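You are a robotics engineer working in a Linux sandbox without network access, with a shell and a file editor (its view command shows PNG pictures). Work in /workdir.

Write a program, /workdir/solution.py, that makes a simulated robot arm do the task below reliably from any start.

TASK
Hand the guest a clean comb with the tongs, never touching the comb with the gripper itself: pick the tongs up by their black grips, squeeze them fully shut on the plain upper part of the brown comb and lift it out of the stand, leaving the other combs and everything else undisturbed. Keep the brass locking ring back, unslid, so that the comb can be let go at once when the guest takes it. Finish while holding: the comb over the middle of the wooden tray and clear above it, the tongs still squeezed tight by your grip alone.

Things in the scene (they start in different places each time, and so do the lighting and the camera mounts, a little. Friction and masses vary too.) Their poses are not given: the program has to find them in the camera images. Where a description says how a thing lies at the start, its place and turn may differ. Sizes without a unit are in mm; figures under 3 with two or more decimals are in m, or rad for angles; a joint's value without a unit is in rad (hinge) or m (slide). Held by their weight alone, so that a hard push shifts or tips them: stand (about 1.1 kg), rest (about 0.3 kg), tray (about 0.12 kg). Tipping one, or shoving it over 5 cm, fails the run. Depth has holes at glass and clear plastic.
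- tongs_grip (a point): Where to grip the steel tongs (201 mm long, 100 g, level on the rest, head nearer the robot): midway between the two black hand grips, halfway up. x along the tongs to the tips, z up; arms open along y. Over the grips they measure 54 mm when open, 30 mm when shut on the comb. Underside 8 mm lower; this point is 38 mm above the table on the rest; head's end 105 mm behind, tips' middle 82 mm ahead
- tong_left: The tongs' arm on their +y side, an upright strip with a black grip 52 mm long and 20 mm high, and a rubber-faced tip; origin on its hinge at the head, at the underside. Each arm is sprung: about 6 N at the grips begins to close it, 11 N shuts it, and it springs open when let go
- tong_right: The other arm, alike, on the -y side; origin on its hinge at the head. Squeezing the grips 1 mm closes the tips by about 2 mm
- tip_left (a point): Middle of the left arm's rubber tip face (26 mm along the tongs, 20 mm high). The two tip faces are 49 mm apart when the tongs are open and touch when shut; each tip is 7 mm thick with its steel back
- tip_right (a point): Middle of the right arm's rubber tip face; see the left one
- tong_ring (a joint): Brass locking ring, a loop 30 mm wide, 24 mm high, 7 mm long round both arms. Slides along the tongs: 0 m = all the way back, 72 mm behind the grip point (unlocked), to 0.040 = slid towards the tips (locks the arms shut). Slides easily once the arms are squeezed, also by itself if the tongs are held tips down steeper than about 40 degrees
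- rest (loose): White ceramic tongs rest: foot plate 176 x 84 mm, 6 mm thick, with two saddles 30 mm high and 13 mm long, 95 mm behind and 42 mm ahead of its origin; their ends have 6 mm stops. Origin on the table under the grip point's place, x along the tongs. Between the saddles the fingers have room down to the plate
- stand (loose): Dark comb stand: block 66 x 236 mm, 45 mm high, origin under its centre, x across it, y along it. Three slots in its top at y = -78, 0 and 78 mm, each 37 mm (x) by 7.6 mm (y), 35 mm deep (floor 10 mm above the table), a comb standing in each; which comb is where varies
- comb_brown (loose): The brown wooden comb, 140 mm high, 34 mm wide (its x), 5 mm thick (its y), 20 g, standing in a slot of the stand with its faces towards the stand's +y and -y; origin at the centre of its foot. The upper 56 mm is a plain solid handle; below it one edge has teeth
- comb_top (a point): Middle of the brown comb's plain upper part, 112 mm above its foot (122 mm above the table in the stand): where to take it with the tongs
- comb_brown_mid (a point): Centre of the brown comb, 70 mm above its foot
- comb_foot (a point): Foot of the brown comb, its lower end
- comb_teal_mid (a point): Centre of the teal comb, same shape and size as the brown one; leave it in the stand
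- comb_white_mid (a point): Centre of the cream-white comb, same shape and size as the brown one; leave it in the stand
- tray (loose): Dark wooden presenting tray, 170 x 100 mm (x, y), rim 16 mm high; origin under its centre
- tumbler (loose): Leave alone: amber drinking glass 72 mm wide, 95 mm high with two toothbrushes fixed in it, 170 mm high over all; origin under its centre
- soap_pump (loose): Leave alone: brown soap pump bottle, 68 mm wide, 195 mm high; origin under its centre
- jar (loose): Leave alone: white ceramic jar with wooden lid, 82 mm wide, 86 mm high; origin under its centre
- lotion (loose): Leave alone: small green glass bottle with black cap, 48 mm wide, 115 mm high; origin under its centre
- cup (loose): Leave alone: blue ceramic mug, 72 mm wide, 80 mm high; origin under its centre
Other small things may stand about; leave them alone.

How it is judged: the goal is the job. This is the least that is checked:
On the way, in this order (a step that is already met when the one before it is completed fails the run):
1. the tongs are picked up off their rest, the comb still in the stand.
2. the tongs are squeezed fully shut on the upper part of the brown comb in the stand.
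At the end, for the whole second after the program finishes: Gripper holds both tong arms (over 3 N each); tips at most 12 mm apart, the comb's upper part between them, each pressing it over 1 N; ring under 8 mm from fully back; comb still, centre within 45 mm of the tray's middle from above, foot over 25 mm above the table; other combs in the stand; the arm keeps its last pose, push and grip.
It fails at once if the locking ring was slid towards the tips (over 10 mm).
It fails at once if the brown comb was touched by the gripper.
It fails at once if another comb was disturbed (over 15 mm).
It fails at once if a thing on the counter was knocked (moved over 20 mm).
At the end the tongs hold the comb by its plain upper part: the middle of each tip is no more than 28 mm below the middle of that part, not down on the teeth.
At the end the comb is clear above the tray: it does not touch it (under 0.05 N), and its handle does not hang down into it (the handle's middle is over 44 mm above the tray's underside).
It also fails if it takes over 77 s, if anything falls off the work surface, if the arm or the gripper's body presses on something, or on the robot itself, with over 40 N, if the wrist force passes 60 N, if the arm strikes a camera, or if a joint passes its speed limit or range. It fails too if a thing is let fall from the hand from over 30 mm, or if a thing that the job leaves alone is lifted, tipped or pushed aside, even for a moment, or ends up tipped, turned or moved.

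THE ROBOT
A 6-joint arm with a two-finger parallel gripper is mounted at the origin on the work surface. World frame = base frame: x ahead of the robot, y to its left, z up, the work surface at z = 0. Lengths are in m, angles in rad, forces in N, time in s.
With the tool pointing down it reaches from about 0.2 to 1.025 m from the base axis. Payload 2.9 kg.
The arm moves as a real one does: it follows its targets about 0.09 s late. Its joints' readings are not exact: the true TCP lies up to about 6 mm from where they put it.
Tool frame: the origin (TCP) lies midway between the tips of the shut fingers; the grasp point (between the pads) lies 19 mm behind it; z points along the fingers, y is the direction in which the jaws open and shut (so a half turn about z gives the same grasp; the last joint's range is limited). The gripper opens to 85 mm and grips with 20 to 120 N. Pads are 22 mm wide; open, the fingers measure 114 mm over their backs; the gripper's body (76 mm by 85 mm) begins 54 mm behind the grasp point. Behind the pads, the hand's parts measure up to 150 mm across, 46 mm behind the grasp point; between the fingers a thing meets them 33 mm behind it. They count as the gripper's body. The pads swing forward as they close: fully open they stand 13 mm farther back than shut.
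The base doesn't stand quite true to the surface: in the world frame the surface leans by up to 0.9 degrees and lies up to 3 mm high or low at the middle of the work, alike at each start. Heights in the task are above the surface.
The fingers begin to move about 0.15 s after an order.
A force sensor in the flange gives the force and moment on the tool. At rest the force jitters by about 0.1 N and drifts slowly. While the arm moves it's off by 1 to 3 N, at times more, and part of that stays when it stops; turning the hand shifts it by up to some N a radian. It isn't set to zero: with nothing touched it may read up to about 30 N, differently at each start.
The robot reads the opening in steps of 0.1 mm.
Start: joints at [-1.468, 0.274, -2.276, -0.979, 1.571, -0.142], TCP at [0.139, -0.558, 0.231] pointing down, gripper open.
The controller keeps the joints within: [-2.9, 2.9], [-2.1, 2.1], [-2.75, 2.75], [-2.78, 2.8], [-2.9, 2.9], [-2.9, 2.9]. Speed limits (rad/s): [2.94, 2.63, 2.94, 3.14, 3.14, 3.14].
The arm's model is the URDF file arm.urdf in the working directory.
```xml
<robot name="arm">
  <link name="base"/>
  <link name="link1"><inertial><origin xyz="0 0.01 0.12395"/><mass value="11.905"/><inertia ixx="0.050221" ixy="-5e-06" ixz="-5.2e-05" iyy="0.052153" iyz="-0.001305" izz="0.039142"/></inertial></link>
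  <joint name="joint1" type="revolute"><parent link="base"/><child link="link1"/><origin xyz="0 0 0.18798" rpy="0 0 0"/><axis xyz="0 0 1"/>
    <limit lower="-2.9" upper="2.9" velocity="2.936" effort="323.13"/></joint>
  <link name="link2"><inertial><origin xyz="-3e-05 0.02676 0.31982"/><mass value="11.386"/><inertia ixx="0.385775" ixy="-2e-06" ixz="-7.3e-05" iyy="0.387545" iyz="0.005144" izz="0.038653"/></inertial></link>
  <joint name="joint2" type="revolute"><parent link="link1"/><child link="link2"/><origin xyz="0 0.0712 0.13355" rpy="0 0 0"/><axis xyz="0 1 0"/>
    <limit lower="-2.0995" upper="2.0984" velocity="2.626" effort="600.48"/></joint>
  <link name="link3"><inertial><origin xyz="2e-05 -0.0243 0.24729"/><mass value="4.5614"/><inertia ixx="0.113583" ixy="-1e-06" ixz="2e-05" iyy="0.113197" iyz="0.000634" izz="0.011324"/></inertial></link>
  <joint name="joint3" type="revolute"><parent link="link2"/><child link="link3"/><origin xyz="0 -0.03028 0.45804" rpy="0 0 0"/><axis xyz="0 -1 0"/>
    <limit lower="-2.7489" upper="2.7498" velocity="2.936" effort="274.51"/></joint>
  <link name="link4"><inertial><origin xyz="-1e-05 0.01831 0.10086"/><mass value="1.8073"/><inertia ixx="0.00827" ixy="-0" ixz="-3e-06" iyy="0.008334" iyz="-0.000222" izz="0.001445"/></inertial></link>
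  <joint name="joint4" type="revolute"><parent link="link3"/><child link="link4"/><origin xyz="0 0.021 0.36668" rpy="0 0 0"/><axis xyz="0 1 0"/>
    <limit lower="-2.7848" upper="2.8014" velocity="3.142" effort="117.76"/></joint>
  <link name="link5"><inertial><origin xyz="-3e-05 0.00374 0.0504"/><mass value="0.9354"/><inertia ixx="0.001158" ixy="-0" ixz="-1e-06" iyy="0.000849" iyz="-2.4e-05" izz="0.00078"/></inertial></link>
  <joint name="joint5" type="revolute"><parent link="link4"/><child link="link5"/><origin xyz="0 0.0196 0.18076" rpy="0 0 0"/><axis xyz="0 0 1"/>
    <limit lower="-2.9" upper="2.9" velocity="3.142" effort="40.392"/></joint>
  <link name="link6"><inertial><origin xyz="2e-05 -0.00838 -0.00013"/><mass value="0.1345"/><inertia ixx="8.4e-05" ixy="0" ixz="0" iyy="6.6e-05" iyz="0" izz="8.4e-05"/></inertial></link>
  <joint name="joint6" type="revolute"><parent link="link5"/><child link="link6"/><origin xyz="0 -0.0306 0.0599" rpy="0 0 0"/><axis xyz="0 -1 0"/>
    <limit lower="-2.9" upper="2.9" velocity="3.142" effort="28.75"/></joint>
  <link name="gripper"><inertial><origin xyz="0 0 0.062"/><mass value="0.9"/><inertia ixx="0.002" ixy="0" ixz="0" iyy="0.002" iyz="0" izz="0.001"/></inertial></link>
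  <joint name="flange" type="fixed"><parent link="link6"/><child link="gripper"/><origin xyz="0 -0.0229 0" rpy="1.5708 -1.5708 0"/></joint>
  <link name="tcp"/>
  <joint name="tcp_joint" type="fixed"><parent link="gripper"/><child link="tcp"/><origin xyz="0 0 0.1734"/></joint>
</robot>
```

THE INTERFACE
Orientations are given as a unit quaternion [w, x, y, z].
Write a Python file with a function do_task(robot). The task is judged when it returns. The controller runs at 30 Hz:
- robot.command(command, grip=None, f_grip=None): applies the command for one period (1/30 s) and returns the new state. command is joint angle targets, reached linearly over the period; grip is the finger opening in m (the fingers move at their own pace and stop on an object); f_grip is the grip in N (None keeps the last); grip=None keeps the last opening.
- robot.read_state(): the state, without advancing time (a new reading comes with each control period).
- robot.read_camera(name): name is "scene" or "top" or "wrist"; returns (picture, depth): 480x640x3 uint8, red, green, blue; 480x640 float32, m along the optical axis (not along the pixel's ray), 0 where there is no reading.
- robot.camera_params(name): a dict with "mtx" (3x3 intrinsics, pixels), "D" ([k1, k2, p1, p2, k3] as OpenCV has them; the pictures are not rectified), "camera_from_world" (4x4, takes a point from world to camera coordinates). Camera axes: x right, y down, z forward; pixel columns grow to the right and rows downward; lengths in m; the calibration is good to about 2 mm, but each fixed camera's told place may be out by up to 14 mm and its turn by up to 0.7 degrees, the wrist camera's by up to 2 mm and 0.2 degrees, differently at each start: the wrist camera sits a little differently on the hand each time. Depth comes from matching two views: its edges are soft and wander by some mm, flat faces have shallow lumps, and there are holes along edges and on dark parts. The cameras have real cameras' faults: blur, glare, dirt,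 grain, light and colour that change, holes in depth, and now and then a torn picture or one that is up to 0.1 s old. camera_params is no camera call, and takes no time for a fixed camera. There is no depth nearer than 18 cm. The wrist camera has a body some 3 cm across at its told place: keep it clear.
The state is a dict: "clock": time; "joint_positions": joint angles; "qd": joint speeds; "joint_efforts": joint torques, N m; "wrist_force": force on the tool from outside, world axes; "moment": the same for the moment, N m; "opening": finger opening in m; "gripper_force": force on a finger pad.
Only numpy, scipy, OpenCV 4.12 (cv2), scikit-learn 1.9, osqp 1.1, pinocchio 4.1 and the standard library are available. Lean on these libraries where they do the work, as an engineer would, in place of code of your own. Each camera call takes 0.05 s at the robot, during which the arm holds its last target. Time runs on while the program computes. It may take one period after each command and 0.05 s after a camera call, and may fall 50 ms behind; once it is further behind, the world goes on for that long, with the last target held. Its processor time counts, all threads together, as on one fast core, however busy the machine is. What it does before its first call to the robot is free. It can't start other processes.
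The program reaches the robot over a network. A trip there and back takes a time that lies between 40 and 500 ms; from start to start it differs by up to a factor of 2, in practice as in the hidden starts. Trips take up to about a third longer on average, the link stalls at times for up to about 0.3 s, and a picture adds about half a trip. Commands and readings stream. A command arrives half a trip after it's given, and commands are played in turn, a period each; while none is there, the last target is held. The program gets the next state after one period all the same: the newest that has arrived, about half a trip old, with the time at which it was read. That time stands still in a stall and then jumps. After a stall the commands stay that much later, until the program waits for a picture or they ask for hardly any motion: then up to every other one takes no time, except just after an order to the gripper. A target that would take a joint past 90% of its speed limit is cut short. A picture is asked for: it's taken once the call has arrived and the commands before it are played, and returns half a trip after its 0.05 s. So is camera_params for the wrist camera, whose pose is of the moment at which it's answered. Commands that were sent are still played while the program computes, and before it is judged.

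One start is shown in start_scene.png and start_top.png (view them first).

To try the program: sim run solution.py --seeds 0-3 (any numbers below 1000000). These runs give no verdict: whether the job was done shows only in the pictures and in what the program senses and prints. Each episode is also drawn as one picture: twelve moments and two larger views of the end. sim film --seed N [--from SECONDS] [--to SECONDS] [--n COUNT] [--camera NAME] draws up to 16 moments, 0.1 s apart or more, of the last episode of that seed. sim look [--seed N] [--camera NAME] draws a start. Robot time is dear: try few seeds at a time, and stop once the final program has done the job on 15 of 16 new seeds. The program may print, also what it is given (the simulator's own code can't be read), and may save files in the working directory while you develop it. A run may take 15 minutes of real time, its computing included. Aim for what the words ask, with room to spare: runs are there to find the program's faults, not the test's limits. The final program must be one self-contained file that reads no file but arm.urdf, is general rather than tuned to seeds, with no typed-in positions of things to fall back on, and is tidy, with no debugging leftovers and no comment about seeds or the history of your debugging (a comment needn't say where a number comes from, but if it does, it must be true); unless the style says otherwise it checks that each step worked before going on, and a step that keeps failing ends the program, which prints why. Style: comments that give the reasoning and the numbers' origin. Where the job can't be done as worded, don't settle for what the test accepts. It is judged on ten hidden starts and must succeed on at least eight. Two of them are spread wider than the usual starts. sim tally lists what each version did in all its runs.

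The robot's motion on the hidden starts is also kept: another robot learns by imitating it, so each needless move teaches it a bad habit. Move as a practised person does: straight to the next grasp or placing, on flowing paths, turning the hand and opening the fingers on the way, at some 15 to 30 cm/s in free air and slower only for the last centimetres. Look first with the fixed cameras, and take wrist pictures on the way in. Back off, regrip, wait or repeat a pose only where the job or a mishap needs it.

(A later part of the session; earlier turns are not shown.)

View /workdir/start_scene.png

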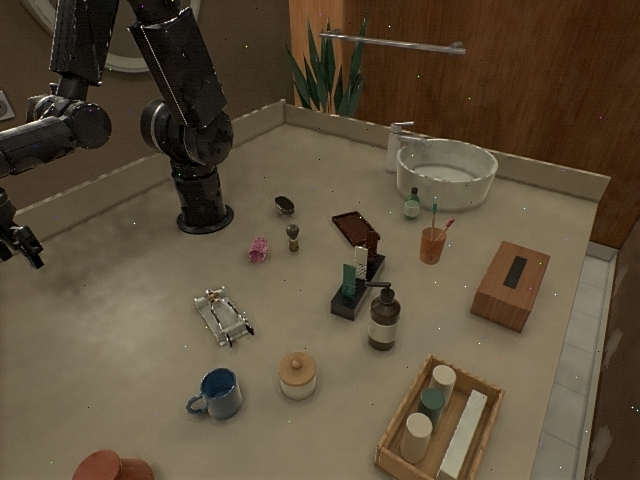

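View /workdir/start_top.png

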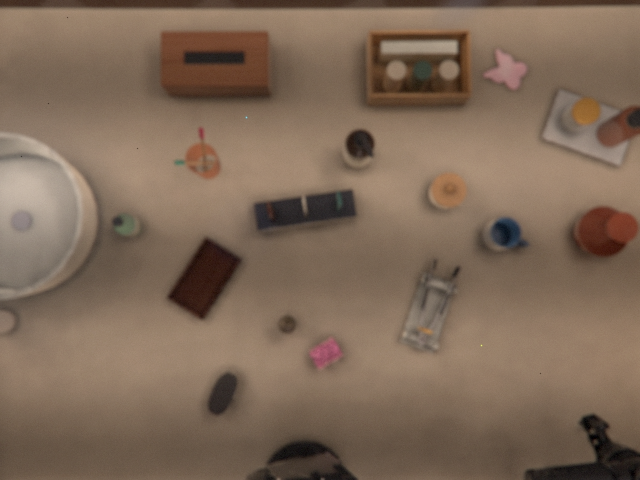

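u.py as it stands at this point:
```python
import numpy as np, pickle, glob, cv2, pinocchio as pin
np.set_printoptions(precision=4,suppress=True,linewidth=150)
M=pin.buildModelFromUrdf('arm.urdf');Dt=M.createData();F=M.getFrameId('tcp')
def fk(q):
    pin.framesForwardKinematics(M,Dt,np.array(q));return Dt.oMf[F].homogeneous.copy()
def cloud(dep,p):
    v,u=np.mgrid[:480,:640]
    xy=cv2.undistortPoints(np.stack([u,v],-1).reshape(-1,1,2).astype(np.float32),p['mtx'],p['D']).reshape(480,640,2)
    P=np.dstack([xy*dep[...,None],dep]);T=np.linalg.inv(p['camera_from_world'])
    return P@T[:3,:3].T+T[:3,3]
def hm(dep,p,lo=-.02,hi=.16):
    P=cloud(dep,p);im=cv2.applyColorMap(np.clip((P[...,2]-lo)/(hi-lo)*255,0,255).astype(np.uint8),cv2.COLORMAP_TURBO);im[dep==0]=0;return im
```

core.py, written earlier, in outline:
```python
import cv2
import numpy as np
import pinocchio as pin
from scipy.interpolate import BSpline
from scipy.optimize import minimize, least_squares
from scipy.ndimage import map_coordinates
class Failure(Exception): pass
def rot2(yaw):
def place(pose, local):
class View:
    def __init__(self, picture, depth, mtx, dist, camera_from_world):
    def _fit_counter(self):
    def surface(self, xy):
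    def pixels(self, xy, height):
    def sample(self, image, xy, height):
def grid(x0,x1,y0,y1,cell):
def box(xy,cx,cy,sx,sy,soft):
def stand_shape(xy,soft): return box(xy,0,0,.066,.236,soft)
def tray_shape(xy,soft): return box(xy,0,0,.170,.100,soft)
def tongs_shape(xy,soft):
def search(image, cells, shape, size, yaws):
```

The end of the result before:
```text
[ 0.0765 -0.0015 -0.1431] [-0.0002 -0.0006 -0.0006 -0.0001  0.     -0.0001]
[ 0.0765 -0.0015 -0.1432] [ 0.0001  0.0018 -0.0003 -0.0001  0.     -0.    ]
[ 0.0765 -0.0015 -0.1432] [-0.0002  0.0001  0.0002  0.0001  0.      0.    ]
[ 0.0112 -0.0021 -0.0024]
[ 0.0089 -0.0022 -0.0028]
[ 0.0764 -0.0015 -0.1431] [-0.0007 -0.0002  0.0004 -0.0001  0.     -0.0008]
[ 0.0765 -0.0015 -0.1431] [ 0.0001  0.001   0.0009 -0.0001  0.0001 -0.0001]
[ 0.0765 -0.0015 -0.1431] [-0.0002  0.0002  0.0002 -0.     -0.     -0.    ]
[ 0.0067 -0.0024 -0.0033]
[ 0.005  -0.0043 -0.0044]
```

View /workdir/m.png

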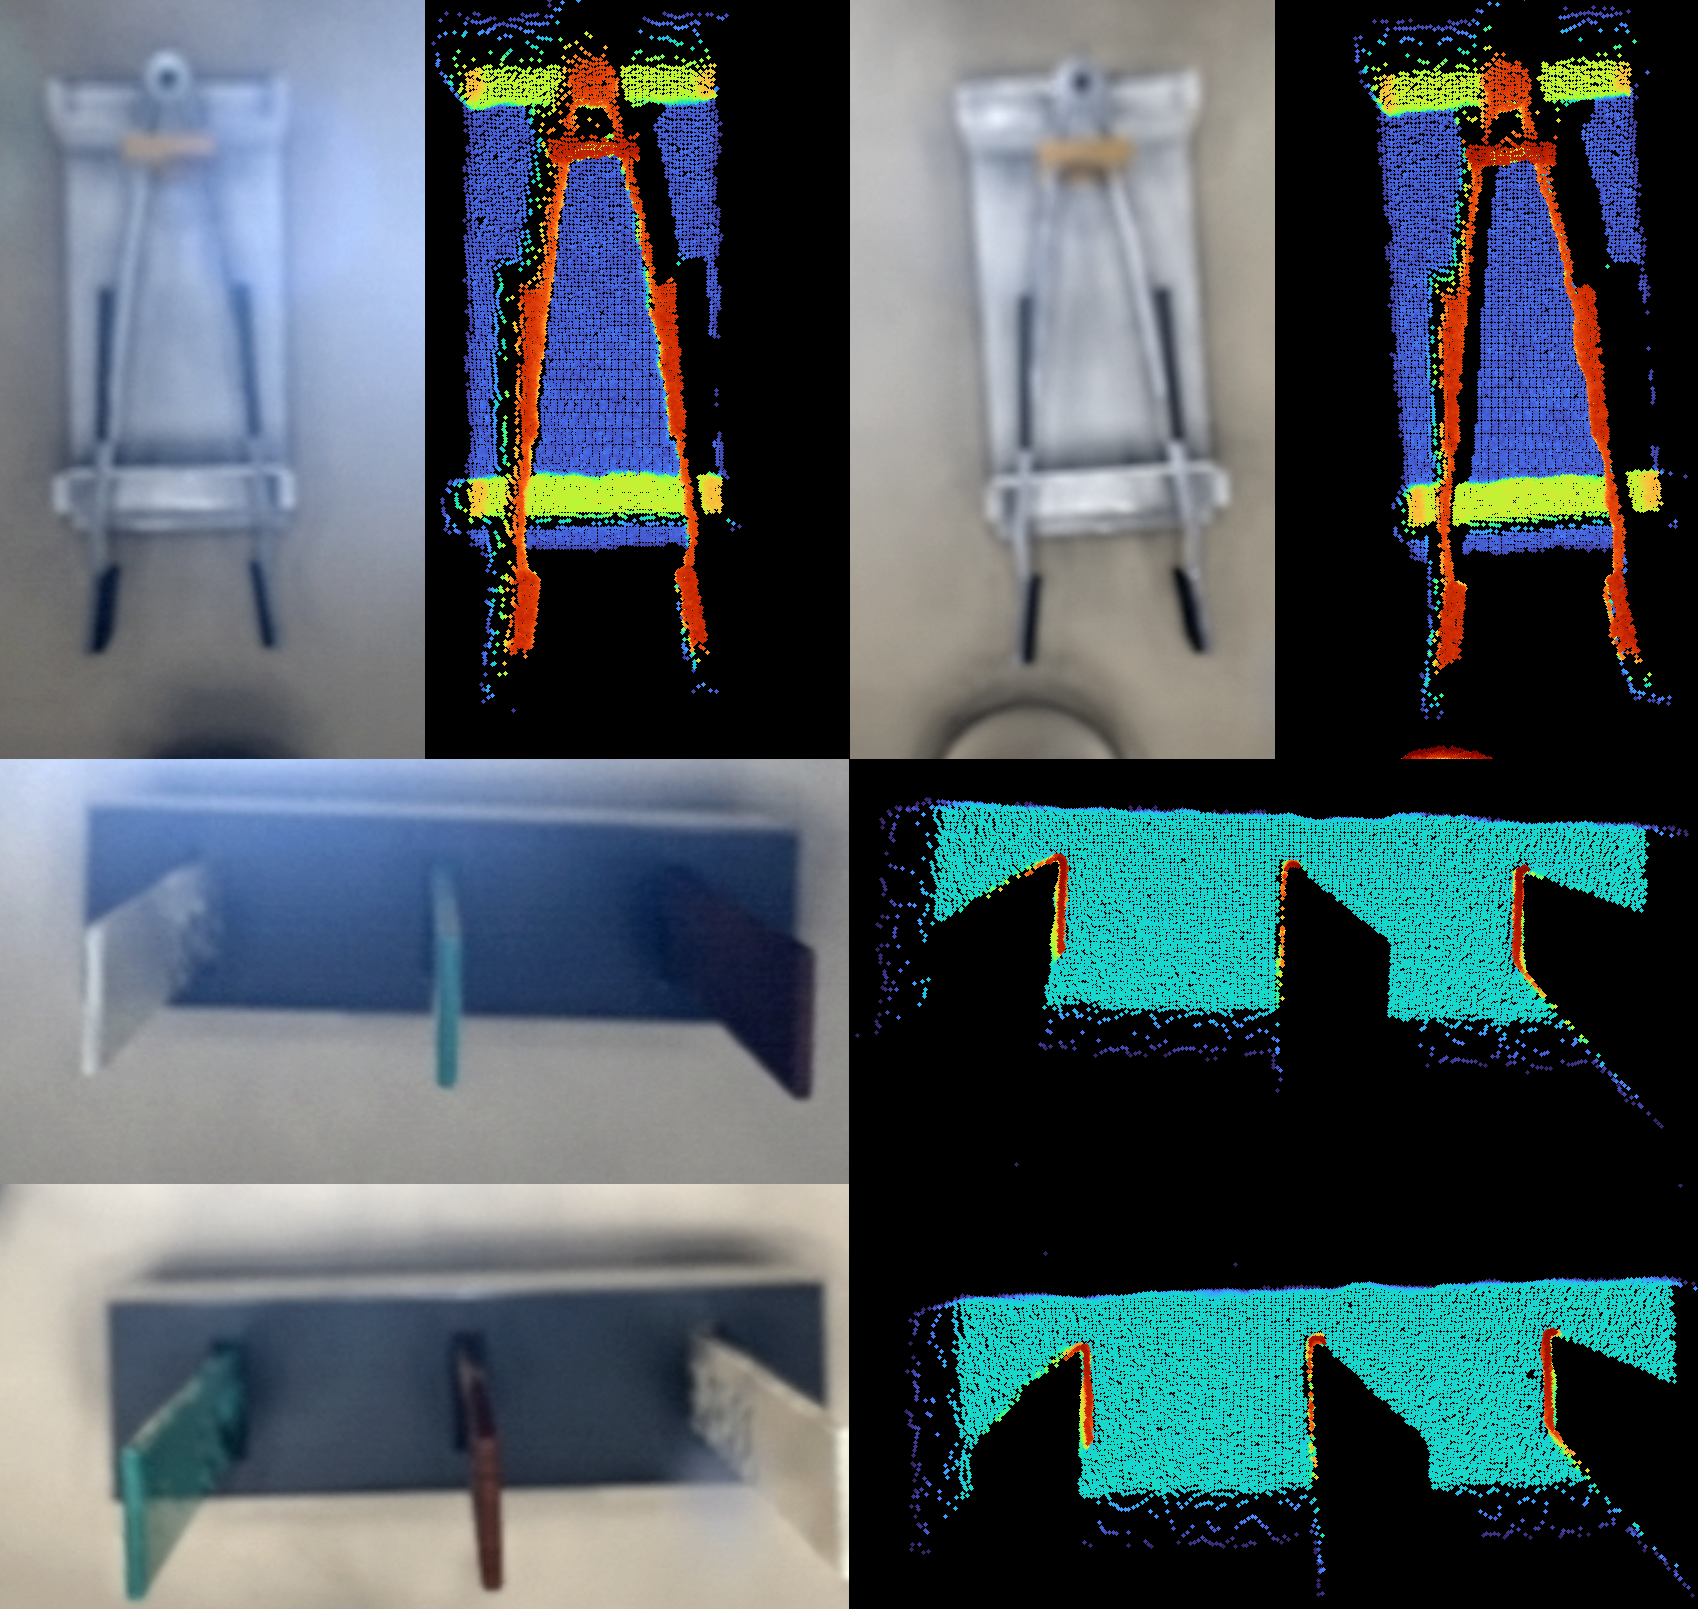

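```bash
cd /workdir; cat > t3.py <<'E'
from u import *
from core import *
for f in sorted(glob.glob('data/ex*')):
    L,st,tr,tg=pickle.load(open(f,'rb'))
    l=L[1];p=l[2];v=View(*l[1],p['mtx'],p['D'],p['camera_from_world'])
    k=v.valid&(v.height>.041)&(v.height<.056);xy=(v.points[k][:,:2]-tg[:2])@rot2(tg[2]);h=v.height[k]
    k=(abs(xy)<[.13,.045]).all(1);xy=xy[k];h=h[k]
    print(xy[:,0].min(),xy[:,0].max())
    x0=xy[:,0].min()+.105
    for x in np.arange(-.105,.1,.008):
        k=abs(xy[:,0]-x0-x-.004)<.004;y=xy[k,1];m=(y.max()+y.min())/2
        a,b=y[y>m],y[y<=m]
        print('%.0f half %.1f mid %.1f w %.1f h %.1f n %d'%(x*1e3+4,(a.mean()-b.mean())*500,(a.mean()+b.mean())*500,np.ptp(a)*1e3,np.median(h[k])*1e3,k.sum()))
E
python3 t3.py | pr -2 -t -w 120
```

```text
-0.11213419833477566 0.08581496032764542		    -5 half 22.8 mid -11.7 w 5.7 h 47.1 n 117
-101 half 3.5 mid -15.0 w 6.8 h 45.6 n 56		    3 half 23.7 mid -11.8 w 5.7 h 47.2 n 95
-93 half 3.7 mid -14.4 w 7.6 h 45.8 n 98		    11 half 24.2 mid -11.5 w 5.5 h 46.9 n 101
-85 half 5.9 mid -14.9 w 9.0 h 44.7 n 54		    19 half 24.4 mid -11.0 w 4.6 h 46.8 n 87
-77 half 7.6 mid -14.4 w 14.0 h 49.0 n 93		    27 half 25.9 mid -11.1 w 2.6 h 44.6 n 44
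-69 half 8.7 mid -13.8 w 13.8 h 48.6 n 116		    35 half 26.9 mid -10.7 w 2.6 h 44.4 n 43
-61 half 12.1 mid -13.7 w 3.3 h 44.5 n 42		    43 half 28.0 mid -10.7 w 2.5 h 44.3 n 49
-53 half 14.0 mid -13.4 w 3.2 h 44.6 n 42		    51 half 28.6 mid -10.2 w 2.5 h 44.6 n 57
-45 half 15.4 mid -12.8 w 3.1 h 44.6 n 31		    59 half 28.2 mid -10.4 w 2.8 h 44.8 n 57
-37 half 16.3 mid -12.5 w 3.1 h 44.2 n 42		    67 half 26.4 mid -10.0 w 6.1 h 47.2 n 144
-29 half 20.2 mid -11.6 w 8.1 h 45.3 n 75		    75 half 26.9 mid -9.1 w 5.9 h 47.7 n 163
-21 half 21.4 mid -12.5 w 7.9 h 47.1 n 131		    83 half 28.1 mid -8.8 w 7.3 h 47.9 n 153
-13 half 22.0 mid -12.1 w 6.9 h 47.0 n 117		    91 half 29.0 mid -9.0 w 4.6 h 47.3 n 75
Traceback (most recent call last):
  File "/workdir/t3.py", line 11, in <module>
    k=abs(xy[:,0]-x0-x-.004)<.004;y=xy[k,1];m=(y.max()+y.min())/2
                                               ~~~~~^^
ValueError: zero-size array to reduction operation maximum which has no identity
```

```bash
cd /workdir; cat > solution.py <<'E'
"""Hand over the brown comb with the tongs.

The top camera finds the tongs, the comb stand and the tray to 2-3 cm. One wrist picture on the way in
to the tongs, and one on the way in to the comb, bring that down to a millimetre or two. The hand points
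down throughout, camera side towards the tips, so the tongs stay level and their ring has no cause to
slide. The tongs are carried half squeezed, by finger position: the gripper's weakest grip (20 N) is
more than the 11 N that shuts them.

Units are m, rad, N and s. Sizes of things are those of the task description unless a comment says
otherwise. A thing's pose is (x, y, yaw) on the counter; a height is measured from the counter.
"""
from itertools import permutations

import cv2
import numpy as np
import pinocchio as pin
from scipy.interpolate import BSpline
from scipy.ndimage import map_coordinates
from scipy.optimize import least_squares, minimize
from scipy.spatial import cKDTree

cv2.setNumThreads(1)  # All threads' time is charged, so more of them gain nothing.

# ---- The things ----
TONGS_HEIGHT = 0.038  # Of the grip point, on the rest.
TIP_REACH = 0.082  # From the grip point to the middle of the tips.
STAND_SIZE, STAND_HEIGHT = (0.066, 0.236), 0.045
SLOTS = (-0.078, 0.0, 0.078)
SLOT_FLOOR, COMB_TOP = 0.010, 0.150
TRAY_SIZE = (0.170, 0.100)
# Centre lines of the open tongs' +y half seen from above, as measured in wrist depth pictures:
# head and rear arm, ring, grip, front arm, tip.
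TONGS_LINES = (
    ((-0.101, 0.002), (-0.092, 0.004)), ((-0.092, 0.004), (-0.026, 0.0185)),
    ((-0.072, 0.0), (-0.072, 0.013)),
    ((-0.024, 0.0212), (0.024, 0.025)),
    ((0.026, 0.0255), (0.055, 0.0287)), ((0.055, 0.0287), (0.066, 0.028)),
    ((0.069, 0.0262), (0.093, 0.029)),
)

# ---- The grip ----
# The pads' middle is 19 mm behind the TCP and some 3 mm more when half open, so with this figure the
# tongs sit just below the pads' middle, and the fingertips stay 17 mm above the rest's plate.
TONGS_BEHIND_TCP = 0.018
OPEN = 0.074  # 10 mm of room on each side of the 54 mm grips.
CARRY = 0.047  # 7 mm of squeeze: the spring presses about 7 N on each pad, the tips stay 36 mm apart.
CARRY_FORCE = 20.0
SQUEEZE_FORCE = 45.0  # Less the spring's 11 N, times the lever 105/187: about 19 N on the comb.
HOLDING_FORCE = 3.0  # A pad that feels less than this has no tongs against it.
SHUT_ON_COMB = (0.0280, 0.0335)  # 30 mm on the comb; its 5 mm are worth 2.8 mm at the grips.

# ---- The poses ----
# Wrist pictures are taken short of and above each grasp: there the thing is ahead of the fingers in
# the picture and beyond the 18 cm within which there is no depth. (Distance short, height.)
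TONGS_LOOK = (0.07, 0.16)
COMB_LOOK = (0.095, 0.205)
PINCH_HEIGHT = 0.124  # The plain handle's middle is at 122 mm; its teeth begin 28 mm lower.
FOOT_OVER_TRAY = 0.075  # Far above the 16 mm rim, and it puts the hand above the other combs.

# ---- The motion ----
PERIOD = 1 / 30
CRUISE, CREEP = 0.28, 0.07
ACCELERATION = 0.7  # Tilts gravity by 4 degrees; the ring slides at about 40.
TURN_RADIUS = 0.2  # Counts a turn of the hand as a distance: at most 1.4 rad/s at cruise.
FORCE_LIMIT = 25.0  # Far above the sensor's 1-3 N of error in motion, well below the 40 N allowed.
TRIES = 3


class Failure(Exception):
    """A step has failed for good."""


# ======================================== Plane geometry ========================================

def rot2(yaw):
    c, s = np.cos(yaw), np.sin(yaw)
    return np.array([[c, -s], [s, c]])


def to_world(pose, local):
    return np.asarray(local) @ rot2(pose[2]).T + pose[:2]


def to_local(pose, world):
    return (np.asarray(world) - pose[:2]) @ rot2(pose[2])


def grid(x0, x1, y0, y1, cell):
    """Cell centres, indexed [x, y]."""
    xs, ys = np.arange(x0, x1 + cell / 2, cell), np.arange(y0, y1 + cell / 2, cell)
    return np.stack(np.meshgrid(xs, ys, indexing="ij"), -1)


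def box(xy, size, soft, centre=(0.0, 0.0)):
    """1 inside a rectangle and 0 outside, with an edge `soft` wide."""
    return np.clip((np.array(size) / 2 - np.abs(xy - centre)) / soft + 0.5, 0, 1).prod(-1)


_half = np.vstack([np.linspace(a, b, int(np.hypot(*np.subtract(a, b)) / 0.0003)) for a, b in TONGS_LINES])
TONGS_SKELETON = cKDTree(np.vstack([_half, _half * (1, -1)]))


def tongs_shape(xy, soft):
    """What stands 30 mm or more high: the tongs and, a little lower, the rest's two saddles."""
    distance = TONGS_SKELETON.query(xy, distance_upper_bound=0.02)[0]
    arms = np.clip((0.004 - distance) / soft + 0.5, 0, 1)
    saddles = box(xy, (0.013, 0.084), soft, (-0.095, 0)) + box(xy, (0.013, 0.084), soft, (0.042, 0))
    return np.maximum(arms, 0.7 * saddles)


def stand_shape(xy, soft):
    return box(xy, STAND_SIZE, soft)


def tray_shape(xy, soft):
    return box(xy, TRAY_SIZE, soft)


class Finder:
    """Finds a flat shape, at any of the given yaws, in a map by normalised correlation."""

    def __init__(self, shape, window, cell, yaws):
        self.margin = int(np.hypot(*window) / 2 / cell) + 1
        r = self.margin * cell
        self.templates = []
        for yaw in yaws:
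            xy = grid(-r, r, -r, r, cell) @ rot2(yaw)
            weight = box(xy, window, cell)
            template = shape(xy, 2 * cell)
            template = (template - np.average(template, weights=weight)) * weight
            template /= np.linalg.norm(template)
            self.templates.append((yaw, template.astype(np.float32), weight.astype(np.float32)))

    def find(self, image, cells):
        """The best match: (correlation, pose in the frame of `cells`)."""
        best = (-1.0, None)
        for yaw, template, weight in self.templates:
            total, squares = (cv2.matchTemplate(m, weight, cv2.TM_CCORR) for m in (image, image * image))
            # The floor of 0.05 under the spread keeps bare counter from matching through its noise.
            spread = np.maximum(squares - total ** 2 / weight.sum(), 0) + weight.sum() * 0.05 ** 2
            score = cv2.matchTemplate(image, template, cv2.TM_CCORR) / np.sqrt(spread)
            i, j = np.unravel_index(score.argmax(), score.shape)
            if score[i, j] > best[0]:
                best = (float(score[i, j]), np.r_[cells[i + self.margin, j + self.margin], yaw])
        return best


# Half a turn covers everything: stand and tray are symmetric, and the tongs' head is nearer the robot.
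# Each window takes in some 15 mm of bare counter round the thing.
ALL_YAWS, NEAR_YAWS = np.radians(np.arange(-90, 90, 6)), np.radians(np.arange(-12, 13, 3))
TOP_CELL, WRIST_CELL = 0.005, 0.003
TONGS_FINDER = Finder(tongs_shape, (0.23, 0.11), TOP_CELL, ALL_YAWS)
STAND_FINDER = Finder(stand_shape, (0.096, 0.266), TOP_CELL, ALL_YAWS)
TRAY_FINDER = Finder(tray_shape, (0.20, 0.13), TOP_CELL, ALL_YAWS)
NEAR_TONGS_FINDER = Finder(tongs_shape, (0.23, 0.11), WRIST_CELL, NEAR_YAWS)
NEAR_STAND_FINDER = Finder(stand_shape, (0.096, 0.266), WRIST_CELL, NEAR_YAWS)


# ============================================ Seeing ============================================

class View:
    """A colour and depth picture, with the counter's plane fitted to it."""

    def __init__(self, picture, depth, params, world_from_camera):
        self.picture = picture.astype(np.float32)
        self.grey = cv2.cvtColor(self.picture, cv2.COLOR_RGB2GRAY)
        self.focal, self.centre = np.diag(params["mtx"])[:2], np.asarray(params["mtx"])[:2, 2]
        self.k1 = params["D"][0]  # The only distortion term that these cameras have, and a small one.
        self.world_from_camera = world_from_camera
        v, u = np.mgrid[:depth.shape[0], :depth.shape[1]]
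        x, y = (u - self.centre[0]) / self.focal[0], (v - self.centre[1]) / self.focal[1]
        scale = depth / (1 + self.k1 * (x * x + y * y))
        self.points = cv2.transform(np.dstack([x * scale, y * scale, depth]), world_from_camera[:3])
        self.valid = depth > 0
        self.plane = self._fit_counter()
        self.height = np.where(self.valid, self.points[..., 2] - self.surface(self.points), 0).astype(np.float32)

    def _fit_counter(self):
        """z = a x + b y + c. Heights above this are free of the base's lean and the camera's tilt."""
        p = self.points[::6, ::6][self.valid[::6, ::6]]
        p = p[np.abs(p[:, 2]) < 0.05]
        if len(p) < 300:
            raise Failure("the counter does not show in the depth picture")
        a = np.c_[p[:, :2], np.ones(len(p))]
        plane = np.array([0, 0, np.median(p[:, 2])])
        for band in (0.02, 0.012, 0.008, 0.005, 0.004, 0.003):
            near = np.abs(a @ plane - p[:, 2]) < band
            plane = np.linalg.lstsq(a[near], p[near, 2], rcond=None)[0]
        return plane

    def surface(self, xy):
        return xy[..., :2] @ self.plane[:2] + self.plane[2]

    def sample_at(self, image, points):
        """What `image` shows at a 2-D array of world points."""
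        p = (points - self.world_from_camera[:3, 3]) @ self.world_from_camera[:3, :3]
        n = p[..., :2] / p[..., 2:]
        uv = n * (1 + self.k1 * (n ** 2).sum(-1, keepdims=True)) * self.focal + self.centre
        return cv2.remap(image.astype(np.float32, copy=False), uv.astype(np.float32), None,
                         cv2.INTER_LINEAR, borderMode=cv2.BORDER_REPLICATE)

    def sample(self, image, xy, height):
        """What `image` shows at `height` over the points xy: a map that is true to scale at that height."""
        return self.sample_at(image, np.dstack([xy, self.surface(xy) + height]))

    def smooth_height(self):
        """Heights with the grain averaged out and small holes closed."""
        weight = cv2.GaussianBlur(self.valid.astype(np.float32), (0, 0), 1)
        return cv2.GaussianBlur(self.height, (0, 0), 1) / np.maximum(weight, 1e-3)


def survey(top):
    """Rough poses of (tongs, stand, tray) from the top camera."""
    cells = grid(0.08, 0.95, -0.72, 0.72, TOP_CELL)  # What the camera sees of the arm's reach.
    height = top.smooth_height()
    # Darkness is taken against the counter nearby (a median over some 40 cm), whatever the lighting.
    small = cv2.resize(top.grey, None, fx=1 / 8, fy=1 / 8, interpolation=cv2.INTER_AREA).astype(np.uint8)
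    counter = cv2.resize(cv2.medianBlur(small, 21), None, fx=8, fy=8) + 1.0
    dark = np.clip(2 * (1 - cv2.GaussianBlur(top.grey, (0, 0), 1) / counter), 0, 1)
    # Stand and tray are both dark; the stand is 45 mm high, the tray 16 mm at most. On dark things
    # the depth may be missing, which counts against neither.
    missing = cv2.blur((~top.valid).astype(np.float32), (5, 5)) > 0.8
    high = np.where(missing, 1, np.clip(height / 0.03, 0, 1))
    low = np.clip((0.035 - height) / 0.015, 0, 1)
    poses = []
    for name, finder, image, level, least in (
            ("tongs", TONGS_FINDER, np.clip(height / 0.035, 0, 1.5), TONGS_HEIGHT, 0.5),
            ("comb stand", STAND_FINDER, dark * high, STAND_HEIGHT, 0.7),
            ("tray", TRAY_FINDER, dark * low, 0.012, 0.7)):
        score, pose = finder.find(top.sample(image, cells, level), cells)
        if score < least:
            raise Failure(f"the top camera does not show the {name} (match {score:.2f})")
        poses.append(pose)
    return poses


def find_near(view, finder, image, level, rough):
    """Corrects a rough pose by up to 45 mm and 12 degrees, more than the top camera can be out."""
    r = finder.margin * WRIST_CELL + 0.045
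    cells = grid(-r, r, -r, r, WRIST_CELL)
    found = finder.find(view.sample(image, to_world(rough, cells), level), cells)[1]
    return np.r_[to_world(rough, found[:2]), rough[2] + found[2]]


def locate_tongs(view, rough):
    """The tongs' pose: their centre lines fitted to the depth points that stand above the saddles."""
    start = find_near(view, NEAR_TONGS_FINDER, np.clip(view.smooth_height() / 0.035, 0, 1.5), 0.042, rough)
    points = view.points[(view.height > 0.041) & (view.height < 0.056)][:, :2]  # Tops at 46 to 50 mm.
    points = points[TONGS_SKELETON.query(to_local(start, points), distance_upper_bound=0.02)[0] < 0.01]
    if len(points) < 200:
        raise Failure("the wrist camera does not show the tongs")
    pose = least_squares(lambda p: TONGS_SKELETON.query(to_local(p, points))[0], start, loss="soft_l1",
                         f_scale=0.003, x_scale=(1, 1, 10), diff_step=1e-4, max_nfev=25).x
    seen = np.mean(cKDTree(to_local(pose, points)).query(TONGS_SKELETON.data[::8])[0] < 0.003)
    if seen < 0.6:
        raise Failure(f"only {seen:.0%} of the tongs' outline shows in the wrist picture")
    return pose


def locate_stand(view, rough):
    """The stand's pose: the rectangle that takes in the most of its top face and the least counter."""
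    on_top = view.valid & (np.abs(view.height - STAND_HEIGHT) < 0.006)
    below = view.valid & (view.height < STAND_HEIGHT - 0.006)
    evidence = on_top.astype(np.float32) - below  # Holes, and combs in the way, say nothing.
    start = find_near(view, NEAR_STAND_FINDER, evidence, STAND_HEIGHT, rough)
    cells = grid(-0.05, 0.05, -0.135, 0.135, 0.001)
    values = view.sample(evidence, to_world(start, cells), STAND_HEIGHT)
    inside = grid(-0.0325, 0.0325, -0.1175, 0.1175, 0.001).reshape(-1, 2)

    def misfit(step):
        index = (to_world(step, inside) - cells[0, 0]) / 0.001
        return -map_coordinates(values, index.T, order=1).mean()

    simplex = np.vstack([np.zeros(3), np.diag([0.002, 0.002, 0.02])])
    fit = minimize(misfit, simplex[0], method="Nelder-Mead",
                   options=dict(initial_simplex=simplex, xatol=3e-4, fatol=1e-4, maxfev=90))
    if -fit.fun < 0.3:
        raise Failure(f"only {-fit.fun:.0%} of the stand's top shows in the wrist picture")
    return np.r_[to_world(start, fit.x[:2]), start[2] + fit.x[2]]


def comb_colours(view, stand):
    """The mean colour of each slot's comb, over the handle, which a camera above sees most of."""
    x, height = np.meshgrid(np.linspace(-0.012, 0.012, 9), np.linspace(0.110, 0.147, 9))
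    return np.array([view.sample(view.picture, to_world(stand, np.dstack([x, np.full_like(x, y)])),
                                 height).mean((0, 1)) for y in SLOTS])


def brown_slot(view, stand):
    """Which slot holds the brown comb, and by what margin. The combs are only compared with each other,
    so the light's colour drops out: white is the brightest, teal the greenest, brown red and dark."""
    colour = np.log(comb_colours(view, stand) + 5)
    bright, red = colour.mean(1), 2 * (colour[:, 0] - colour[:, 1])
    scores = np.full(3, -np.inf)
    for brown, teal, white in permutations(range(3)):
        scores[brown] = max(scores[brown], bright[white] - bright[brown] + red[brown] - red[teal])
    order = np.argsort(scores)
    return int(order[-1]), scores[order[-1]] - scores[order[-2]]


def locate_tips(view, world_from_hand):
    """Where the wrist camera sees the middle of the carried tongs' tips: (x, y) in the hand's frame.
    Aiming this point at what the same picture shows cancels both the camera's mounting error and any
    skew of the tongs in the fingers. The tips are too near for depth, but are two black bars."""
    cell = 0.0005
    cells = grid(TIP_REACH - 0.03, TIP_REACH + 0.03, -0.04, 0.04, cell)
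    points = np.dstack([cells, np.full(cells.shape[:2], 0.010)])  # The tips' top edges.
    image = view.sample_at(view.grey, points @ world_from_hand[:3, :3].T + world_from_hand[:3, 3])
    local = grid(-0.020, 0.020, -0.030, 0.030, cell)
    best = (-1.0, None)
    for gap in np.arange(0.026, 0.046, 0.002):
        # Each arm is swung about the hinge, 187 mm behind the tips.
        folded = np.dstack([local[..., 0], np.abs(local[..., 1]) - gap / 2 * (1 + local[..., 0] / 0.187)])
        template = 1 - box(folded, (0.026, 0.005), 0.002, (0, 0.0015))
        score = cv2.matchTemplate(image, template.astype(np.float32), cv2.TM_CCOEFF_NORMED)
        i, j = np.unravel_index(score.argmax(), score.shape)
        if score[i, j] > best[0]:
            best = (float(score[i, j]), cells[i + local.shape[0] // 2, j + local.shape[1] // 2], gap)
    return best


class Obstacles:
    """A map of how high things stand, from the top camera, for choosing how high to carry."""
    CELL, ORIGIN, SHAPE = 0.005, np.array([0.0, -0.8]), (220, 320)
    SIDE_ROOM, HEAD_ROOM = 0.025, 0.02

    def __init__(self, top, tongs, stand):
        height = cv2.medianBlur(top.height, 3)
        solid = top.valid & (height > 0.012) & (height < 0.21)  # Anything higher is the arm itself.
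        xy, heights = [top.points[solid][:, :2]], [top.height[solid]]
        # A sizeable hole in the depth is glass: take it to be as tall as the tumbler with its brushes.
        glass = cv2.morphologyEx((~top.valid).astype(np.uint8), cv2.MORPH_OPEN, np.ones((7, 7), np.uint8))
        cells = self.cells()
        xy.append(cells[top.sample(glass, cells, 0.06) > 0.5])
        heights.append(np.full(len(xy[-1]), 0.17))
        xy, heights = np.vstack(xy), np.concatenate(heights)
        # The tongs go with the hand, and the stand and its combs are better known from their sizes.
        keep = box(to_local(tongs, xy), (0.24, 0.11), 1e-6) + box(to_local(stand, xy), (0.1, 0.27), 1e-6) == 0
        index = np.clip(np.rint((xy[keep] - self.ORIGIN) / self.CELL).astype(int), 0, np.array(self.SHAPE) - 1)
        self.map = np.zeros(self.SHAPE, np.float32)
        np.maximum.at(self.map, tuple(index.T), heights[keep])

    def cells(self):
        return np.moveaxis(np.indices(self.SHAPE), 0, -1) * self.CELL + self.ORIGIN

    def ceiling(self, shift, stand, slots):
        """The height that keeps clear of things, as a function of xy. `shift` is the top camera's
        error, and `slots` are those whose combs are in the way."""
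        local = to_local(stand, self.cells() + shift)
        heights = np.maximum(self.map, STAND_HEIGHT * stand_shape(local, 1e-6))
        for y in slots:
            heights = np.maximum(heights, COMB_TOP * box(local, (0.04, 0.012), 1e-6, (0, y)))
        size = 2 * round(self.SIDE_ROOM / self.CELL) + 1
        heights = cv2.dilate(heights, cv2.getStructuringElement(cv2.MORPH_ELLIPSE, (size, size)))
        return lambda xy: self.HEAD_ROOM + map_coordinates(
            heights, np.moveaxis((xy - shift - self.ORIGIN) / self.CELL, -1, 0), order=0)


# ============================================ Moving ============================================
# A hand pose is (x, y, z, yaw, a, b): the point between the pads where the tongs' grip point is held,
# the direction of the tongs, and the slopes of the counter, to which the hand stands square.

# Lowest points of what is carried, as (x, y, z) from the grip point: head, tips and fingers,
# and the corners of the comb's foot.
TONGS_BODY = np.array([(x, y, -0.018) for x, w in ((-0.105, 0.015), (-0.05, 0.02), (0, 0.04), (0.05, 0.025),
                                                  (0.095, 0.025)) for y in (-w, 0, w)])
COMB_BODY = np.array([(TIP_REACH + x, 0, SLOT_FLOOR - PINCH_HEIGHT) for x in (-0.017, 0.017)])


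def hand_pose(plane, xy, height, yaw):
    return np.r_[xy, np.r_[xy, 1] @ plane + height, yaw, plane[:2]]


def hand_frame(pose):
    """The hand pose as a 4x4 matrix: x along the tongs, z up."""
    up = np.array([-pose[4], -pose[5], 1.0])
    up /= np.linalg.norm(up)
    left = np.cross(up, [np.cos(pose[3]), np.sin(pose[3]), 0])
    left /= np.linalg.norm(left)
    return pin.SE3(np.column_stack([np.cross(left, up), left, up]), pose[:3].copy()).homogeneous


def offset(pose, ahead=0.0, up=0.0):
    return np.r_[(hand_frame(pose) @ (ahead, 0, up, 1))[:3], pose[3:]]


def curve(points, samples=300):
    """A smooth path from the first pose to the last that rounds off the corners between."""
    degree = min(2, len(points) - 1)
    knots = np.r_[[0] * degree, np.linspace(0, 1, len(points) - degree + 1), [1] * degree]
    return BSpline(knots, np.array(points), degree)(np.linspace(0, 1, samples))


def timed(path, creep_first, creep_last):
    """One pose per control period along a path, slow over its first and last stretch."""
    metric = path[:, :4] * (1, 1, 1, TURN_RADIUS)
    along = np.r_[0, np.cumsum(np.linalg.norm(np.diff(metric, axis=0), axis=1) + 1e-9)]
    s, ds = np.linspace(0, along[-1], 200, retstep=True)
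    even = np.column_stack([np.interp(s, along, column) for column in metric.T])
    bend = np.linalg.norm(np.gradient(np.gradient(even, ds, axis=0), ds, axis=0), axis=1)
    limit = np.minimum(CRUISE, np.sqrt(ACCELERATION / (bend + 1e-6)))
    limit[(s < creep_first) | (s > s[-1] - creep_last)] = CREEP
    limit[[0, -1]] = 0
    # The fastest speed from which every limit, ahead or behind, is within the allowed acceleration.
    speed = np.sqrt((limit ** 2 + 2 * ACCELERATION * np.abs(s[:, None] - s)).min(1))
    clock = np.r_[0, np.cumsum(2 * ds / (speed[1:] + speed[:-1]))]
    progress = np.interp(np.arange(0, clock[-1] + PERIOD, PERIOD), clock, s)
    progress = np.convolve(np.pad(progress, 4, mode="edge"), np.ones(5) / 5, "valid")[1:]  # Eases the jerk.
    return np.column_stack([np.interp(progress, along, column) for column in path.T])


def carry_path(start, goal, rise, body, ceiling):
    """The shortest arc to `goal` that goes straight up by `rise` and then keeps `body` above things."""
    best = (np.inf, None)
    lifted = offset(start, up=rise)
    lowest = max(lifted[2] + 0.02, goal[2])
    for top in lowest + np.arange(0, 0.15, 0.02):
        for climb, descent in ((0.45, 0.3), (0.25, 0.3), (0.1, 0.2), (0.0, 0.2), (0.0, 0.0)):
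            first, last = lifted + climb * (goal - lifted), goal + descent * (lifted - goal)
            first[2] = last[2] = top
            # The curve leaves the straight line midway between two of its points, here at `lifted`.
            path = curve([start, offset(lifted, up=-0.015), offset(lifted, up=0.015), first, last, goal])
            free = path[path[:, 2] >= lifted[2]][::4]
            if np.linalg.norm(path[-1] - free[-1]) > 0.02:
                free = np.vstack([free, path[-len(path) // 4::4]])
            turns = np.moveaxis(rot2(free[:, 3]), -1, 0)
            xy = free[:, None, :2] + body[:, :2] @ turns.transpose(0, 2, 1)
            overlap = np.maximum(ceiling(xy) - (free[:, None, 2] + body[:, 2]), 0).max(1)
            length = np.linalg.norm(np.diff(path[:, :3], axis=0), axis=1).sum()
            cost = length + 20 * overlap.sum()  # A millimetre too low outweighs 2 cm of detour.
            if cost < best[0]:
                best = (cost, path)
    return best[1]


class Arm:
    """The robot, moved in hand poses."""
    JOINT_RANGE = np.array([2.9, 2.1, 2.75, 2.78, 2.9, 2.9]) - 0.03
    HAND_FROM_TCP = pin.SE3(np.diag([1.0, -1.0, -1.0]), np.array([0, 0, -TONGS_BEHIND_TCP])).homogeneous

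    def __init__(self, robot):
        self.model = pin.buildModelFromUrdf("arm.urdf")
        self.data, self.tcp = self.model.createData(), self.model.getFrameId("tcp")
        self.robot, self.state = robot, robot.read_state()
        self.joints = np.array(self.state["joint_positions"])
        hand = self.measured_hand()
        self.pose = np.r_[hand[:3, 3], np.arctan2(hand[1, 0], hand[0, 0]), -hand[:2, 2] / hand[2, 2]]
        # The wrist camera's mount is asked for once, at rest: that saves a network trip per picture.
        self.wrist = robot.camera_params("wrist")
        self.hand_from_camera = np.linalg.inv(self.wrist["camera_from_world"] @ hand)

    def _tcp(self, joints):
        pin.framesForwardKinematics(self.model, self.data, joints)
        return self.data.oMf[self.tcp]

    def measured_hand(self):
        return self._tcp(np.array(self.state["joint_positions"])).homogeneous @ np.linalg.inv(self.HAND_FROM_TCP)

    def _solve(self, pose, joints):
        """Newton's method from the joints of a moment before, which keeps the arm's posture."""
        goal = pin.SE3(hand_frame(pose) @ self.HAND_FROM_TCP)
        for _ in range(10):
            error = pin.log(self._tcp(joints).actInv(goal)).vector
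            if np.abs(error).max() < 1e-5 and (np.abs(joints) < self.JOINT_RANGE).all():
                return joints
            joints = joints + np.linalg.solve(pin.computeFrameJacobian(self.model, self.data, joints, self.tcp), error)
        raise Failure(f"the arm cannot reach {np.round(pose[:3], 3)}")

    def hold(self, seconds, **grip):
        for _ in range(round(seconds / PERIOD)):
            self.state = self.robot.command(self.joints, **grip)
            grip = {}

    def move(self, path, creep_first=0.0, creep_last=0.0, **grip):
        """Follows a path, and stops if the hand runs into something."""
        unloaded = np.array(self.state["wrist_force"])
        for pose in timed(path, creep_first, creep_last):
            self.pose, self.joints = pose, self._solve(pose, self.joints)
            self.hold(PERIOD, **grip)
            grip = {}
            force = np.linalg.norm(self.state["wrist_force"] - unloaded)
            if force > FORCE_LIMIT:
                raise Failure(f"the hand ran into something ({force:.0f} N)")

    def fingers(self, opening, force):
        """Moves the fingers and waits until the readings show that they have moved and stopped."""
        before = self.state["opening"]
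        self.hold(PERIOD, grip=opening, f_grip=force)
        since, last = self.state["clock"], before
        for _ in range(round(3.0 / PERIOD)):
            self.hold(PERIOD)
            # The readings' own clock is used, since it stands still when the link stalls.
            if abs(self.state["opening"] - last) > 0.00025:
                since, last = self.state["clock"], self.state["opening"]
            if abs(last - before) > 0.002 and self.state["clock"] - since > 0.12:
                return

    def holds_tongs(self):
        return self.state["gripper_force"] > HOLDING_FORCE

    def holds_comb(self):
        low, high = SHUT_ON_COMB
        return low < self.state["opening"] < high and self.state["gripper_force"] > SQUEEZE_FORCE / 2

    def look(self, camera, interpret):
        """Takes a picture and interprets it; a picture that makes no sense is taken again."""
        if camera == "wrist":
            self.hold(0.2)  # The arm is 0.09 s late and a picture up to 0.1 s old.
        for attempt in range(TRIES):
            picture, depth = self.robot.read_camera(camera)
            self.state = self.robot.read_state()
            if camera == "wrist":
                params, placement = self.wrist, self.measured_hand() @ self.hand_from_camera
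            else:
                params = self.robot.camera_params(camera)
                placement = np.linalg.inv(params["camera_from_world"])
            try:
                view = View(picture, depth, params, placement)
                return view, interpret(view)
            except Failure:
                if attempt == TRIES - 1:
                    raise


# =========================================== The job ===========================================

def grasp_tongs(arm, plane, rough):
    """Takes the tongs by their grips, half squeezed. Returns their pose on the rest."""
    tongs = rough
    for _ in range(TRIES):
        back, height = TONGS_LOOK
        arm.move(curve([arm.pose, *([offset(arm.pose, up=0.08)] if tongs is not rough else []),
                        hand_pose(plane, to_world(tongs, (-back, 0)), height, tongs[2])]),
                 grip=OPEN, f_grip=CARRY_FORCE)
        view, tongs = arm.look("wrist", lambda view: locate_tongs(view, tongs))
        grasp = hand_pose(view.plane, tongs[:2], TONGS_HEIGHT, tongs[2])
        # Lined up before the fingertips, 18 mm lower, come level with the grips' top, 10 mm higher.
        arm.move(curve([arm.pose, offset(grasp, up=0.06), offset(grasp, up=0.02), grasp]), creep_last=0.01)
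        arm.fingers(CARRY, CARRY_FORCE)
        if arm.holds_tongs():
            return tongs
        arm.fingers(OPEN, CARRY_FORCE)
    raise Failure("the fingers keep closing without feeling the tongs")


def pinch_pose(plane, stand, slot, tips):
    """The hand pose that puts `tips`, a point in the hand's frame, on the handle of a slot's comb."""
    comb = hand_pose(plane, to_world(stand, (0, SLOTS[slot])), 0.0, stand[2])
    return np.r_[(hand_frame(comb) @ (-tips[0], -tips[1], PINCH_HEIGHT, 1))[:3], comb[3:]]


def comb_look_pose(pinch):
    return offset(pinch, ahead=-COMB_LOOK[0], up=COMB_LOOK[1] - PINCH_HEIGHT)


def pinch_comb(arm, rough):
    """From the pose that looks at the stand, shuts the tongs on the brown comb.
    Returns the counter's plane, the stand's pose, the slot, and the tips' place in the hand."""
    def interpret(view):
        stand = locate_stand(view, rough)
        slot, margin = brown_slot(view, stand)
        if margin < 0.15:
            raise Failure("the brown comb cannot be told from the others")
        return stand, slot, locate_tips(view, arm.measured_hand())

    for attempt in range(TRIES):
        if not arm.holds_tongs():
            raise Failure("the tongs have slipped out of the fingers")
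        view, (stand, slot, (score, tips, gap)) = arm.look("wrist", interpret)
        print("DBG tips", score, tips, gap, "stand", stand, stand - rough, slot, brown_slot(view, stand))
        if score < 0.5:
            tips = np.array([TIP_REACH, 0.0])
        pinch = pinch_pose(view.plane, stand, slot, tips)
        # Lined up 45 mm short, when the tips' ends are still 15 mm from the comb's edge.
        arm.move(curve([arm.pose, offset(pinch, -0.06, 0.025), offset(pinch, -0.03, 0.005), pinch]), creep_last=0.01)
        arm.fingers(0.0, SQUEEZE_FORCE)
        if arm.holds_comb():
            return view.plane, stand, slot, tips
        missed = arm.state["opening"]
        arm.fingers(CARRY, CARRY_FORCE)
        if attempt < TRIES - 1:
            arm.move(curve([pinch, offset(pinch, ahead=-0.06), comb_look_pose(pinch)]))
    raise Failure(f"the tongs do not shut on the comb (grips {missed * 1000:.1f} mm apart)")


def hand_over_comb(robot):
    arm = Arm(robot)
    top, (rough_tongs, rough_stand, rough_tray) = arm.look("top", survey)
    obstacles = Obstacles(top, rough_tongs, rough_stand)
    likely_slot, _ = brown_slot(top, rough_stand)  # Only decides where to look from; the wrist has the last word.
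    level = np.zeros(3)  # The base's own plane is within 1 cm of the counter: good enough for free air.

    tongs = grasp_tongs(arm, level, rough_tongs)

    # The top camera's error is nearly the same shift everywhere, so each close look corrects the rest.
    shift = tongs[:2] - rough_tongs[:2]
    stand = rough_stand + np.r_[shift, 0]
    look = comb_look_pose(pinch_pose(level, stand, likely_slot, (TIP_REACH, 0.0)))
    # 25 mm straight up clears the saddles' 6 mm stops with room to spare.
    arm.move(carry_path(arm.pose, look, 0.025, TONGS_BODY, obstacles.ceiling(shift, stand, SLOTS)), creep_first=0.005)

    plane, stand, slot, tips = pinch_comb(arm, stand)

    shift = stand[:2] - rough_stand[:2]
    tray = rough_tray[:2] + shift
    yaw = np.arctan2(tray[1], tray[0])  # Offered away from the robot, towards the guest.
    goal = hand_pose(plane, tray - rot2(yaw) @ tips, FOOT_OVER_TRAY + PINCH_HEIGHT - SLOT_FLOOR, yaw)
    ceiling = obstacles.ceiling(shift, stand, np.delete(SLOTS, slot))
    # 55 mm straight up puts the foot 20 mm above the 35 mm deep slot.
    arm.move(carry_path(arm.pose, goal, 0.055, np.vstack([TONGS_BODY, COMB_BODY]), ceiling), creep_first=0.015)
    arm.hold(0.6)  # Outlasts the slowest trip, so that the reading is of the arm at rest over the tray.
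    if not arm.holds_comb():
        raise Failure("the comb has slipped out of the tongs")


def do_task(robot):
    try:
        hand_over_comb(robot)
        print("Holding the brown comb over the tray.")
    except Failure as failure:
        print(f"Stopped: {failure}.")
E
cat > mkdev.sh <<'E'
cp solution.py dev.py
cat >> dev.py <<'F'

import pickle as _p, time as _t
_do=do_task
class _R:
    def __init__(s,r): s.r=r;s.log=[];s.pics=[];s.par={}
    def command(s,q,**k):
        st=s.r.command(q,**k);s.log.append((np.array(q),k,st));return st
    def read_state(s): return s.r.read_state()
    def camera_params(s,n):
        p=s.r.camera_params(n);s.par[n]=p;return p
    def read_camera(s,n):
        im=s.r.read_camera(n);s.pics.append((n,im,s.r.read_state(),len(s.log)));return im
def do_task(robot):
    r=_R(robot);s0=r.read_state()
    try:
        _do(r)
        r.read_camera('wrist');r.read_camera('top');r.read_camera('scene');r.camera_params('scene')
    finally:
        n=f'data/run_{int(_t.time()*1000)%10000000}_{np.random.randint(1000)}.pkl'
        _p.dump(dict(log=r.log,pics=r.pics,par=r.par,s0=s0),open(n,'wb'));print(n)
F
E
cat > run.sh <<'E'
sh mkdev.sh; sim run dev.py --seeds $1 | tee last.txt
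awk '/^seed [0-9]+:/{s=$2; sub(":","",s)} /data\/run_/{print $1, "data/r" s ".pkl"}' last.txt | while read a b; do mv $a $b; done
E
cat > t4.py <<'E'
from u import *
import solution as S, time
def V(im,p): return S.View(*im,p,np.linalg.inv(p['camera_from_world']))
for f in sorted(glob.glob('data/s?.pkl')):
    d=pickle.load(open(f,'rb'));t=time.process_time();v=V(*d['top']);r=S.survey(v);o=S.Obstacles(v,r[0],r[1]);print(f,round(time.process_time()-t,2),*r,S.brown_slot(v,r[1]))
for f in sorted(glob.glob('data/ex*')):
    L,st,tr,tg=pickle.load(open(f,'rb'))
    t=time.process_time();print(tg,S.locate_tongs(V(*L[1][1:3]),tg),time.process_time()-t)
    print(S.locate_tongs(V(*L[1][1:3]),tg+[.02,-.02,.1]),S.locate_tongs(V(*L[2][1:3]),tg))
    t=time.process_time();v=V(*L[3][1:3]);s=S.locate_stand(v,st);print(st,s,S.brown_slot(v,s),time.process_time()-t,S.locate_stand(v,st+[.02,-.02,.1]))
E
OMP_NUM_THREADS=1 python3 t4.py
```

```text
data/s2.pkl 1.83 [ 0.56   -0.305   0.2094] [ 0.54   -0.08   -0.6283] [0.555  0.39   0.2094] (1, np.float64(2.219526767730713))
data/s3.pkl 0.84 [ 0.52   -0.35   -0.1047] [ 0.52   -0.095   0.1047] [0.53   0.335  0.3142] (0, np.float64(1.9445624351501465))
data/s4.pkl 0.64 [ 0.43   -0.275  -0.1047] [0.54 0.09 0.  ] [0.43   0.305  0.4189] (2, np.float64(1.8430829048156738))
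data/s5.pkl 0.61 [ 0.505  -0.36   -0.1047] [ 0.57    0.075  -0.3142] [ 0.49    0.355  -0.1047] (2, np.float64(1.4644947052001953))
data/s6.pkl 0.39 [ 0.565  -0.16   -0.4189] [0.625  0.085  0.2094] [ 0.395   0.375  -0.1047] (2, np.float64(1.935586929321289))
data/s7.pkl 0.35 [ 0.45   -0.335  -0.5236] [0.65  0.075 0.   ] [ 0.435   0.235  -0.3142] (2, np.float64(1.9409780502319336))
data/s8.pkl 0.37 [ 0.51   -0.265  -0.4189] [ 0.605  -0.055   0.1047] [ 0.505   0.175  -0.2094] (1, np.float64(2.7438182830810547))
data/s9.pkl 0.38 [ 0.415 -0.385 -0.733] [ 0.55   -0.09    0.3142] [0.59 0.23 0.  ] (2, np.float64(1.4269161224365234))
data/sa.pkl 0.36 [ 0.535  -0.29   -0.4189] [0.49   0.105  0.4189] [ 0.55    0.295  -0.2094] (0, np.float64(1.776735544204712))
data/sb.pkl 0.5 [ 0.415  -0.345  -0.5236] [ 0.61  -0.08  -0.733] [ 0.58    0.245  -0.2094] (1, np.float64(1.8007571697235107))
[ 0.415 -0.385 -0.733] [ 0.4004 -0.3878 -0.7018] 0.3887158070000005
[ 0.4004 -0.3878 -0.7018] [ 0.4013 -0.3895 -0.7026]
[ 0.55   -0.09    0.3142] [ 0.5302 -0.0898  0.2843] (2, np.float64(1.7265644073486328)) 0.2907755469999991 [ 0.5301 -0.0898  0.2842]
[ 0.51   -0.265  -0.4189] [ 0.5082 -0.2515 -0.3638] 0.40406772099999877
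[ 0.5082 -0.2515 -0.3638] [ 0.5087 -0.2524 -0.3626]
[ 0.605  -0.055   0.1047] [ 0.6009 -0.0406  0.1334] (1, np.float64(2.016646385192871)) 0.28260393999999955 [ 0.601  -0.0407  0.1337]
```

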